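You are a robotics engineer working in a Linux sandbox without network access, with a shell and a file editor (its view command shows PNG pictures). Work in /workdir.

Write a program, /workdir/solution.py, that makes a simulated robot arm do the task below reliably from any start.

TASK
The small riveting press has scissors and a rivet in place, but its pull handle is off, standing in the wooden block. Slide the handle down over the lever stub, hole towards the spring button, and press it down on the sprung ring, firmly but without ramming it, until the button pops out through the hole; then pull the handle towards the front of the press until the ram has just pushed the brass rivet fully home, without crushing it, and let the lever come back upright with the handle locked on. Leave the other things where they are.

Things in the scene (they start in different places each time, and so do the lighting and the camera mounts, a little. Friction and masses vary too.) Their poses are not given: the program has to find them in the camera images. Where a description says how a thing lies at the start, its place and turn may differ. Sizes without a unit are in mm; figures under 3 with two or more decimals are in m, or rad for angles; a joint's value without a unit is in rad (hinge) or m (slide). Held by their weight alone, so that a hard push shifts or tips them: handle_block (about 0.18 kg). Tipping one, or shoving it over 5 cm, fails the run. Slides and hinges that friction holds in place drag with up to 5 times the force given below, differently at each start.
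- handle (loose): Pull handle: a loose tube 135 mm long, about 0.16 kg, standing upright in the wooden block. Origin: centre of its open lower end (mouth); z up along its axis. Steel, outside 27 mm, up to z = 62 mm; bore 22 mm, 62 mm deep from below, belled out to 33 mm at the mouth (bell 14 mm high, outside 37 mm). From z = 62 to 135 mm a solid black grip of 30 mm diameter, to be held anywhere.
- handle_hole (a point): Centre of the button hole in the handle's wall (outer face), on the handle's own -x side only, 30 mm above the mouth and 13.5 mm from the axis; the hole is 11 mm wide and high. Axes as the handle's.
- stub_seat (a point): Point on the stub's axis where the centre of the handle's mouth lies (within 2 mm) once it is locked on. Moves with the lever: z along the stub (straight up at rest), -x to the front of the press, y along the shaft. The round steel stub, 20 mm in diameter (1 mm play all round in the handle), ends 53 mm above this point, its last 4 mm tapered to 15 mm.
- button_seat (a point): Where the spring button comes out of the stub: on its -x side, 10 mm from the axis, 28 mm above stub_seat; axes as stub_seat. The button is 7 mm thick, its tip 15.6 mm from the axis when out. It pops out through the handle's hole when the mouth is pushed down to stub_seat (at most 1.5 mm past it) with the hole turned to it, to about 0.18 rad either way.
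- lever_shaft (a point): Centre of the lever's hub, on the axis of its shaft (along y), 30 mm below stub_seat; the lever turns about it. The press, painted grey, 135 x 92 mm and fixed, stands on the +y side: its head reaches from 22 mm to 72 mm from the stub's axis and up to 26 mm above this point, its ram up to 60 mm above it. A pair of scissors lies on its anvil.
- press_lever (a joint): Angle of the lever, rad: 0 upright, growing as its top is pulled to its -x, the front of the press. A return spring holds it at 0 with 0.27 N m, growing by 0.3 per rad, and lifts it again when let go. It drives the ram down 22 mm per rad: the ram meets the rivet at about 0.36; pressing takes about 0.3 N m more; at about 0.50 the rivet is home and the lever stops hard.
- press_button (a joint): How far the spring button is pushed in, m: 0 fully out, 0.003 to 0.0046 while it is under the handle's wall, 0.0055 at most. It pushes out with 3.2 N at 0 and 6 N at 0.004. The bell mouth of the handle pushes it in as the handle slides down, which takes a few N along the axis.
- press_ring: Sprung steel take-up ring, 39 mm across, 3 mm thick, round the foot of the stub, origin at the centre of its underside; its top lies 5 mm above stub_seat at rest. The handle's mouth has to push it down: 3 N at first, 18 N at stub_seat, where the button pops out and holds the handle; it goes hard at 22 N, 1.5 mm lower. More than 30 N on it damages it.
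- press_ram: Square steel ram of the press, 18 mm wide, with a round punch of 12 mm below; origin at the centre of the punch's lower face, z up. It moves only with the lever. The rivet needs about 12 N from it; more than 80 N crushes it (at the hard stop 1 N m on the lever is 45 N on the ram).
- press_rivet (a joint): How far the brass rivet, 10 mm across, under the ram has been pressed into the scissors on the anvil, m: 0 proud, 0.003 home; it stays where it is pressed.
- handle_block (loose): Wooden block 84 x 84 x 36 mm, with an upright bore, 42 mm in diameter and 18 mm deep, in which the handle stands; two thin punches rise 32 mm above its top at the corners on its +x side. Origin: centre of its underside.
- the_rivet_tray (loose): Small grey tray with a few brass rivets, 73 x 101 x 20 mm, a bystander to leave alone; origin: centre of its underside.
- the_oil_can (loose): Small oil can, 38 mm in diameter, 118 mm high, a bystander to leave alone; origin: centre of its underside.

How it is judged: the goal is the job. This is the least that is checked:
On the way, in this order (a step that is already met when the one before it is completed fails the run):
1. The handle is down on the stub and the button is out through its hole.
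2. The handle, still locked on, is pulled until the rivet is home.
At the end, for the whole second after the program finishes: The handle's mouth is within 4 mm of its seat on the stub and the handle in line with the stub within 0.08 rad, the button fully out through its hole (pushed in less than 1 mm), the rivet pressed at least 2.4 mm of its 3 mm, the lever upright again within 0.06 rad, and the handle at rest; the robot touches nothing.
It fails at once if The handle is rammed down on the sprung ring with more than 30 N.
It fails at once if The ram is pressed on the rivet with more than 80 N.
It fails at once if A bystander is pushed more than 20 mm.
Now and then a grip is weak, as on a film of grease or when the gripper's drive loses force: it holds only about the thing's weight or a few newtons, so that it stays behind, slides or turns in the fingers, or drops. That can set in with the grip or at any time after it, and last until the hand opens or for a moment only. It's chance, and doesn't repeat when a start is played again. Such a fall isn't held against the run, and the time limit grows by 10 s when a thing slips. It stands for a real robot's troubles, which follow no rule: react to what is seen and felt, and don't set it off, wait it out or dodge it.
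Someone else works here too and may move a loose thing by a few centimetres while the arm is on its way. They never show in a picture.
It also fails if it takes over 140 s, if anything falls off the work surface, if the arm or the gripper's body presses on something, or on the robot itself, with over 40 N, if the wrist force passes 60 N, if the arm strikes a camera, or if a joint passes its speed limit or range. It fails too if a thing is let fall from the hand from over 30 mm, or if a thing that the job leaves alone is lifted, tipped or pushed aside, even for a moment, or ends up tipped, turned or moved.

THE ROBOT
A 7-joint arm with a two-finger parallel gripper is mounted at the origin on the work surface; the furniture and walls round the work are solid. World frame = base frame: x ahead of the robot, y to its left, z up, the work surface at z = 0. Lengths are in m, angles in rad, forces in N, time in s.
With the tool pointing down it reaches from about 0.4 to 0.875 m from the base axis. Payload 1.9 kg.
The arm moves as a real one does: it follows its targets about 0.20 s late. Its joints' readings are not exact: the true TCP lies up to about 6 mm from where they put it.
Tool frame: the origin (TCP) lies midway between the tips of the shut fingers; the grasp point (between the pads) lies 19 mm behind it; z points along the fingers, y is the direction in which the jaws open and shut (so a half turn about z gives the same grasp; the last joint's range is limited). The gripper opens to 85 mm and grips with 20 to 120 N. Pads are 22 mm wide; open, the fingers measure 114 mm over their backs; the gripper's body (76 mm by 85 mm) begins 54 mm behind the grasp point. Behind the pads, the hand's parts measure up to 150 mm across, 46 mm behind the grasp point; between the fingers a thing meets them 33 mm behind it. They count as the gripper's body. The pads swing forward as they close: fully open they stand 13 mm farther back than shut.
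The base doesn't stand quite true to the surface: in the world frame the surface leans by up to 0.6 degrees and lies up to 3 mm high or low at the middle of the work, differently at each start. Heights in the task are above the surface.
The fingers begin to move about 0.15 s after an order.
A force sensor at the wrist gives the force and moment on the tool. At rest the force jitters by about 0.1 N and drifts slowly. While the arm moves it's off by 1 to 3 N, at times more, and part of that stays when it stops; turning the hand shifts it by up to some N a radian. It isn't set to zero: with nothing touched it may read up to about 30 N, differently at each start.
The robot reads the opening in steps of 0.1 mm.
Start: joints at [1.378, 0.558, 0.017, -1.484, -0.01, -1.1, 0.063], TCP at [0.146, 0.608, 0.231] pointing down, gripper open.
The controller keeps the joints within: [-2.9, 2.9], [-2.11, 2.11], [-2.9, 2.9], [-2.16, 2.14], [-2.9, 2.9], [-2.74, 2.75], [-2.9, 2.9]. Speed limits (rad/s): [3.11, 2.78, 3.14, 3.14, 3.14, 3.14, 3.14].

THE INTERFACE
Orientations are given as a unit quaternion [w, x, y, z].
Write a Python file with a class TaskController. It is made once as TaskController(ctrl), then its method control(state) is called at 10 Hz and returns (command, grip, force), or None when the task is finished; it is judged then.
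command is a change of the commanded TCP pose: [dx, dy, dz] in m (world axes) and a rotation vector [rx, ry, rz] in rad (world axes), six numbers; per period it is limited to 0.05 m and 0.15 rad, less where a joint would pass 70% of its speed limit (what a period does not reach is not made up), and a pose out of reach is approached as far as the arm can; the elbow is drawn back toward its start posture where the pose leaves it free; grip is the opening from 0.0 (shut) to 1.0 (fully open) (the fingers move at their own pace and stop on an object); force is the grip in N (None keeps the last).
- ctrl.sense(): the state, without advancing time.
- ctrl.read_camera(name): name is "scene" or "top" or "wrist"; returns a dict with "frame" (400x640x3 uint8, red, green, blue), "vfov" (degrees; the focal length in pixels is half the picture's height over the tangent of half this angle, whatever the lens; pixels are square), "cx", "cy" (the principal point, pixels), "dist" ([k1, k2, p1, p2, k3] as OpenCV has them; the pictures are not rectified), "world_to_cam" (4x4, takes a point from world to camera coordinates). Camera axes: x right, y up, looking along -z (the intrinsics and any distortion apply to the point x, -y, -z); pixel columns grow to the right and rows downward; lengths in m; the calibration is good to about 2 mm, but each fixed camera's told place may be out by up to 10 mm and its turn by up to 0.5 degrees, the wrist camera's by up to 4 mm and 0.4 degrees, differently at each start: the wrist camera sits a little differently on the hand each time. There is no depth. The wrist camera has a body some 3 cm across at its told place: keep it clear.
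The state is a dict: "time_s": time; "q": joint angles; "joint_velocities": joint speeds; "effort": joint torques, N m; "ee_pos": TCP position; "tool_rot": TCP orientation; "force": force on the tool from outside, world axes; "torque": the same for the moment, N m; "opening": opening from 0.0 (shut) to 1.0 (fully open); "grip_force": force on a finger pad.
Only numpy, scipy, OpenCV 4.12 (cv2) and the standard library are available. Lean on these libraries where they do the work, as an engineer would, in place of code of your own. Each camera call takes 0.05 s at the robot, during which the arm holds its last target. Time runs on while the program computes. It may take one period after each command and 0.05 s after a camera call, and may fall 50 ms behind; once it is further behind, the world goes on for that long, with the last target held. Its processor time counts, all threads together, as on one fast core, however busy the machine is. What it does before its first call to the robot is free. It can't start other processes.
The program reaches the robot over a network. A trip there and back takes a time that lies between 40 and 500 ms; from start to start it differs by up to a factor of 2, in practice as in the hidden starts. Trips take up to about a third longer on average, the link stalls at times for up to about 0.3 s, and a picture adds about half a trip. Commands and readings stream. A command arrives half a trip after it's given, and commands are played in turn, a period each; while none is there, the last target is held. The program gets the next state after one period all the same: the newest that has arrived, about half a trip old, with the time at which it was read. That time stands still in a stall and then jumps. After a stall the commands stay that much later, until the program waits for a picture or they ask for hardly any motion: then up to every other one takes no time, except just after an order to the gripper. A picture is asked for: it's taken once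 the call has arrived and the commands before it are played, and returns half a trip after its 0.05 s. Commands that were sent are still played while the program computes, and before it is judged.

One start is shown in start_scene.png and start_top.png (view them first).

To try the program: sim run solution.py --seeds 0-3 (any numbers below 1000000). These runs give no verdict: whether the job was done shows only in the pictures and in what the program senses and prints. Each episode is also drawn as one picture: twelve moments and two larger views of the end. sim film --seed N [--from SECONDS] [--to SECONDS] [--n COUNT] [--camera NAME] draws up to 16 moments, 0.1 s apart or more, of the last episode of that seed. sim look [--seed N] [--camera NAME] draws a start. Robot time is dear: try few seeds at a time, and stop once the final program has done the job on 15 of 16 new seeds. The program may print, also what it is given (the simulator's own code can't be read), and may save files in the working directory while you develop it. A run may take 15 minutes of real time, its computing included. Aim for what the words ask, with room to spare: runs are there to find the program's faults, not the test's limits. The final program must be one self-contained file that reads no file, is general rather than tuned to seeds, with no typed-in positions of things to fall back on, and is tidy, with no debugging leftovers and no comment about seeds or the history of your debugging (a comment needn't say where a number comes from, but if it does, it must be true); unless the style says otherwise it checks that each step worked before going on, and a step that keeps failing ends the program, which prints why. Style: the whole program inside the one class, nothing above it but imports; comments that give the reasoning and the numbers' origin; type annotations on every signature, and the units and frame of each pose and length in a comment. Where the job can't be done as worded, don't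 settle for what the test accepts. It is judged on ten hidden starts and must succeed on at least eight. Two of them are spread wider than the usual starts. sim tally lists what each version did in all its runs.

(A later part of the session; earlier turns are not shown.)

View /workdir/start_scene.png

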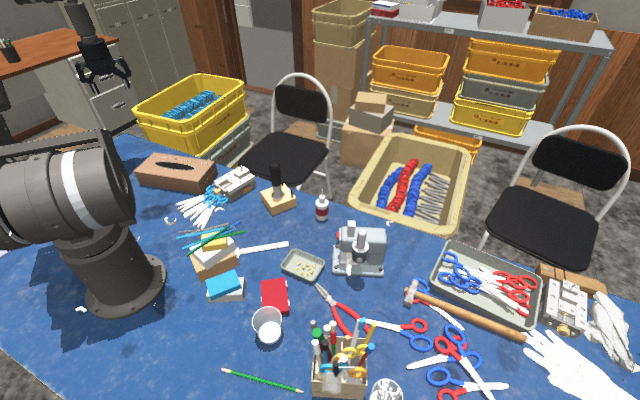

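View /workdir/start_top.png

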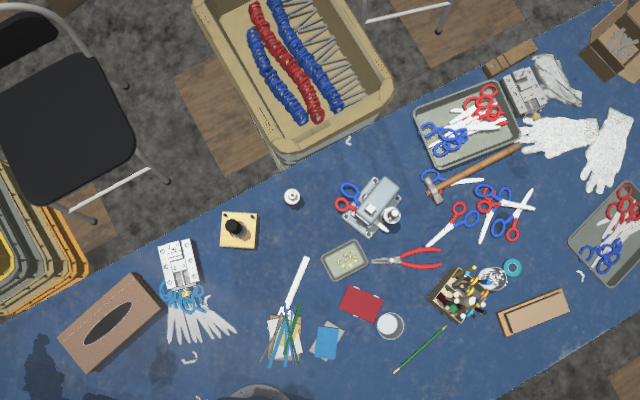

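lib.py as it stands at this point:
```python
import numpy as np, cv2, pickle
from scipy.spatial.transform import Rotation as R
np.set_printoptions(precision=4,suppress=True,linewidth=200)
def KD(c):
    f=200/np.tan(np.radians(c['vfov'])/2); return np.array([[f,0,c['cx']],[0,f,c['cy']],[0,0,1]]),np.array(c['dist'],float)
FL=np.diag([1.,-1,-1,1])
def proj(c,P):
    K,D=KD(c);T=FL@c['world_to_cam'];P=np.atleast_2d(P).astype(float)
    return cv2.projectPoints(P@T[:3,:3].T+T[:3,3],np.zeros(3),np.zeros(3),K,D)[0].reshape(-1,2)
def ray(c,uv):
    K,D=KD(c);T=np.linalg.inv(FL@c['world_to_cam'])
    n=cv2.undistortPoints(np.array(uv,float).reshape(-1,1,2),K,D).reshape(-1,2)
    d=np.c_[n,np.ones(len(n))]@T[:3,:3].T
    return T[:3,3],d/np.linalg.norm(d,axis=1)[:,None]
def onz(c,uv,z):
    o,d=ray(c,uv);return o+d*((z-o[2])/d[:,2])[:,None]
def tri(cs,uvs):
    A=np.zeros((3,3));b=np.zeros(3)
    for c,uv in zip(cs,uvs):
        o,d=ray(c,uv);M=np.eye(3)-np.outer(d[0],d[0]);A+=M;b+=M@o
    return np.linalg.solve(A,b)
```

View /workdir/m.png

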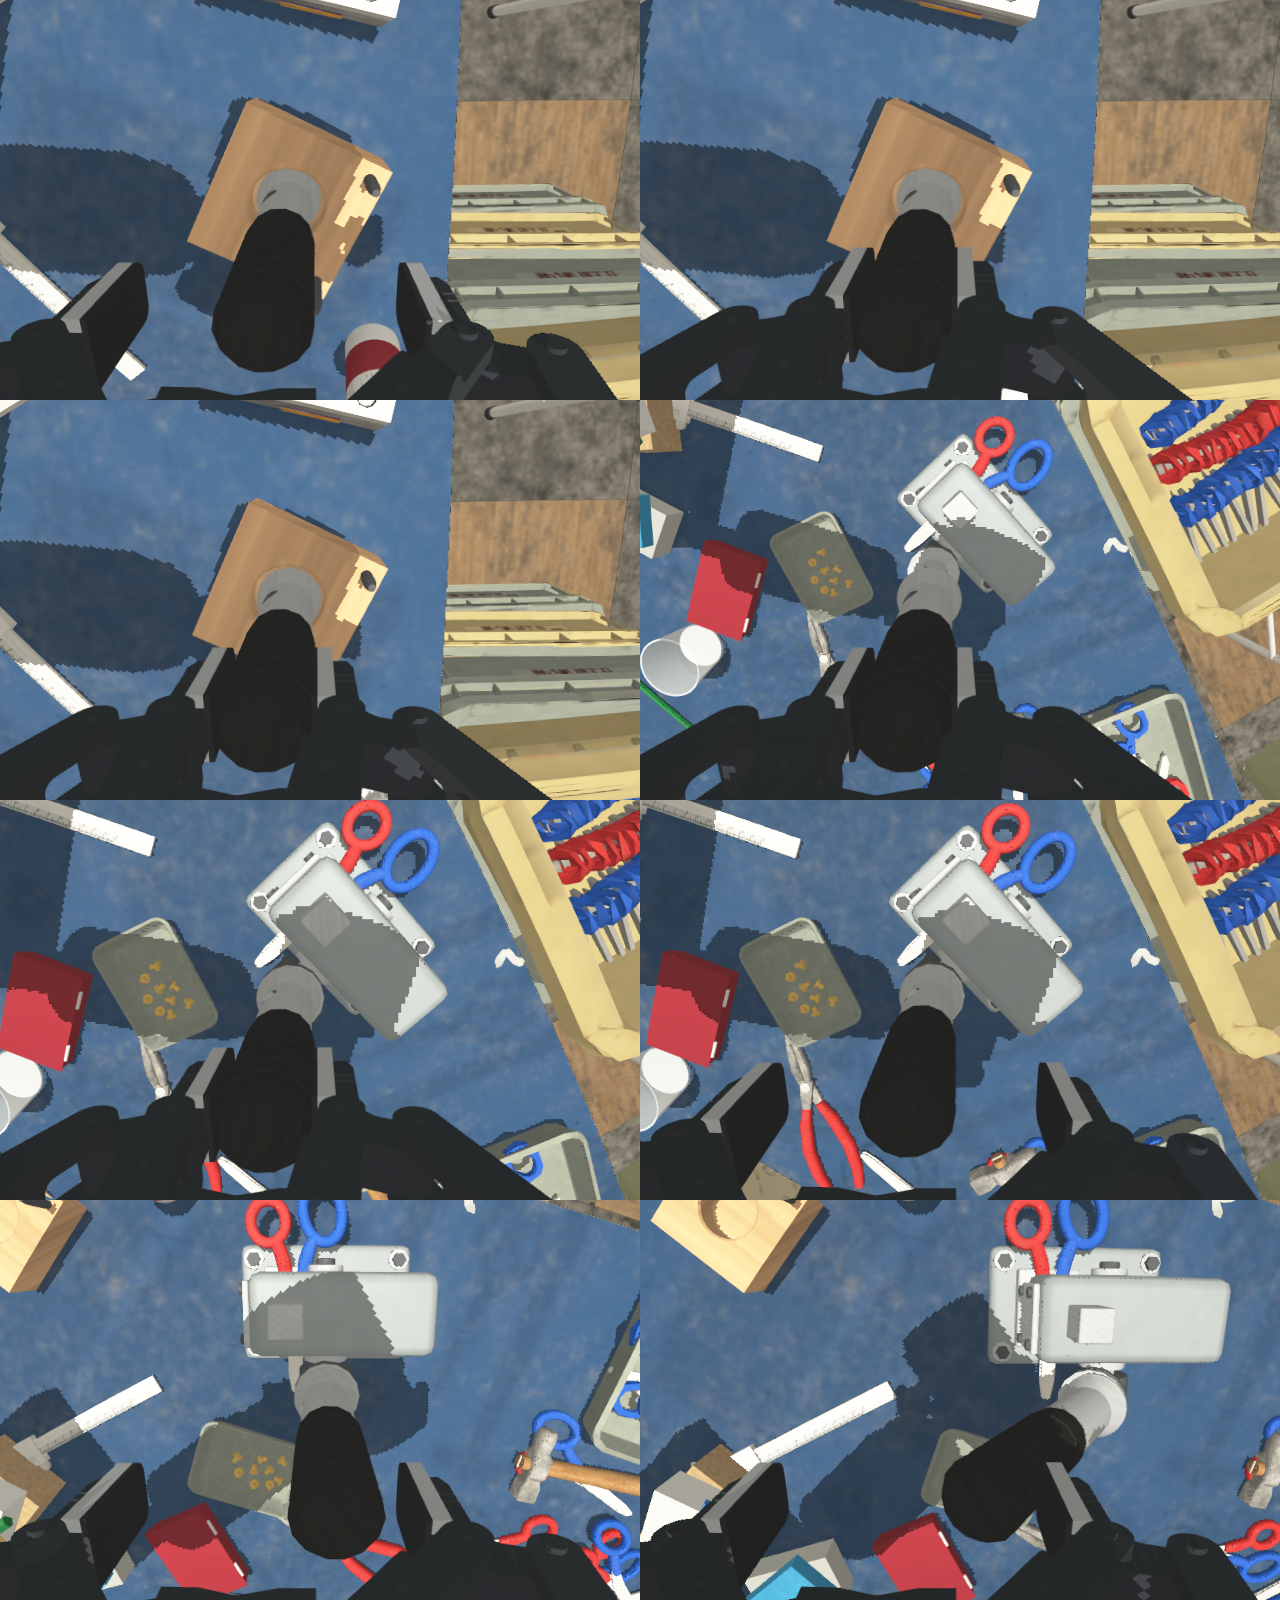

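```bash
cd /workdir; cat > g9.py <<'E'
from lib import *
import glob,base,time
class T(base.TaskController):
    def job(s): yield
v=T(None)
log,P,info=pickle.load(open(sorted(glob.glob('d/p3*'))[-1],'rb'));x,h,hole,g,seat=info;v.mount=x[6:];print(h,seat)
off=np.array([.0675,.017,-.1435]);Rm=R.from_rotvec([2.0752,2.0762,.2846]);ims=[]
for c in P[:7]:
    T_=np.linalg.inv(c['world_to_cam']);r=R.from_matrix(T_[:3,:3])*Rm.inv();tcp=T_[:3,3]-r.apply(off)
    gs=np.r_[tcp-[0,0,.091],0,0,0,v.mount] if c is not P[6] else np.r_[seat,0,0,0,v.mount]
    for dz in (0,.012):
        gs2=gs.copy();gs2[2]+=dz
        y,q=v.fit([c],[v.darkness(c['frame'])],v.grip_parts,gs2,np.array([.003,.003,.01,.03,.03,0,0,0,0]),(20,12,6,3,3))
        print(y[:5],'tool',r.inv().apply(y[:3]-tcp),round(q,2),np.array(v.find_hole(c,y)))
    im=cv2.resize(c['frame'][150:400,190:400,::-1]*2,None,fx=2,fy=2)
    for p in v.outline(c,v.grip_parts,y[:6],y[6:])[1]: cv2.circle(im,tuple(((p-[190,150])*2+.5).astype(int)),1,(0,255,255))
    ims.append(im)
    if c is P[5] or c is P[6]:
        print('press',v.fit([c],[v.not_blue(c['frame'])],v.press_parts[:3],x,np.array([.003,.003,.004,0,0,.02,0,0,0]),(6,3,3)))
cv2.imwrite('m.png',np.hstack(ims[1:6]))
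E
python3 g9.py
```

View /workdir/m.png

```text
[ 0.432   0.069   0.0217 -0.0029  0.002   0.      0.0006  0.0032  0.    ] [ 0.5131 -0.1962  0.1184]
[ 0.4324  0.069   0.0225 -0.0148  0.0071] tool [-0.0008 -0.0003  0.0912] 1.0 [2.7103 0.8383 0.9    0.732 ]
[ 0.4324  0.069   0.0226 -0.0159  0.0067] tool [-0.0009 -0.0003  0.091 ] 1.0 [2.7104 0.8371 0.9    0.7141]
[ 0.4331  0.0687  0.0254 -0.0354  0.0009] tool [-0.0014 -0.      0.0885] 0.58 [2.6763 0.717  0.86   0.2708]
[ 0.4336  0.0688  0.0267 -0.0424 -0.0067] tool [-0.0015  0.0005  0.0871] 0.57 [2.3241 0.3082 0.5    0.0077]
[ 0.4327  0.0695  0.037  -0.0343  0.0003] tool [-0.0015  0.0001  0.0884] 0.59 [2.6753 0.6577 0.86   0.1227]
[ 0.4332  0.0695  0.0382 -0.0415 -0.0067] tool [-0.0017  0.0006  0.0871] 0.6 [2.4818 0.3545 0.66   0.0059]
[ 0.5147 -0.1956  0.2008 -0.029   0.0164] tool [-0.0016  0.0002  0.0883] 0.6 [2.1833 0.533  0.88   0.0741]
[ 0.5154 -0.1959  0.2027 -0.0432  0.0114] tool [-0.0019  0.0009  0.0865] 0.6 [2.1541 0.1676 0.84   0.0069]
[ 0.5126 -0.1967  0.1244 -0.0349  0.0143] tool [-0.0013  0.0003  0.0877] 0.55 [2.2127 0.4919 0.9    0.0747]
[ 0.5136 -0.1969  0.1269 -0.0521  0.0069] tool [-0.0015  0.0012  0.0852] 0.54 [1.8862 0.2122 0.56   0.0065]
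[ 0.5121 -0.1962  0.1232 -0.008   0.0109] tool [-0.0017  0.0002  0.0991] 1.0 [2.1887 0.7642 0.88   0.1544]
[ 0.5133 -0.1921  0.1335  0.0229  0.0017] tool [0.0024 0.0014 0.0888] 0.56 [2.1306 0.7625 0.82   0.1439]
press (array([ 0.5129, -0.1965,  0.0026,  0.    ,  0.    , -0.8453,  0.0006,  0.0032,  0.    ]), 0.8537549407114624)
[ 0.5119 -0.1967  0.1224  0.0019  0.0133] tool [-0.0018  0.0214  0.0983] 1.0 [1.6902 0.2917 0.9    0.0066]
[ 0.5118 -0.1967  0.1226  0.0009  0.0143] tool [-0.0019  0.0214  0.0981] 1.0 [1.6902 0.2937 0.9    0.0068]
press (array([ 0.5125, -0.1966,  0.0024,  0.    ,  0.    , -0.845 ,  0.0006,  0.0032,  0.    ]), 0.7560975609756098)
```

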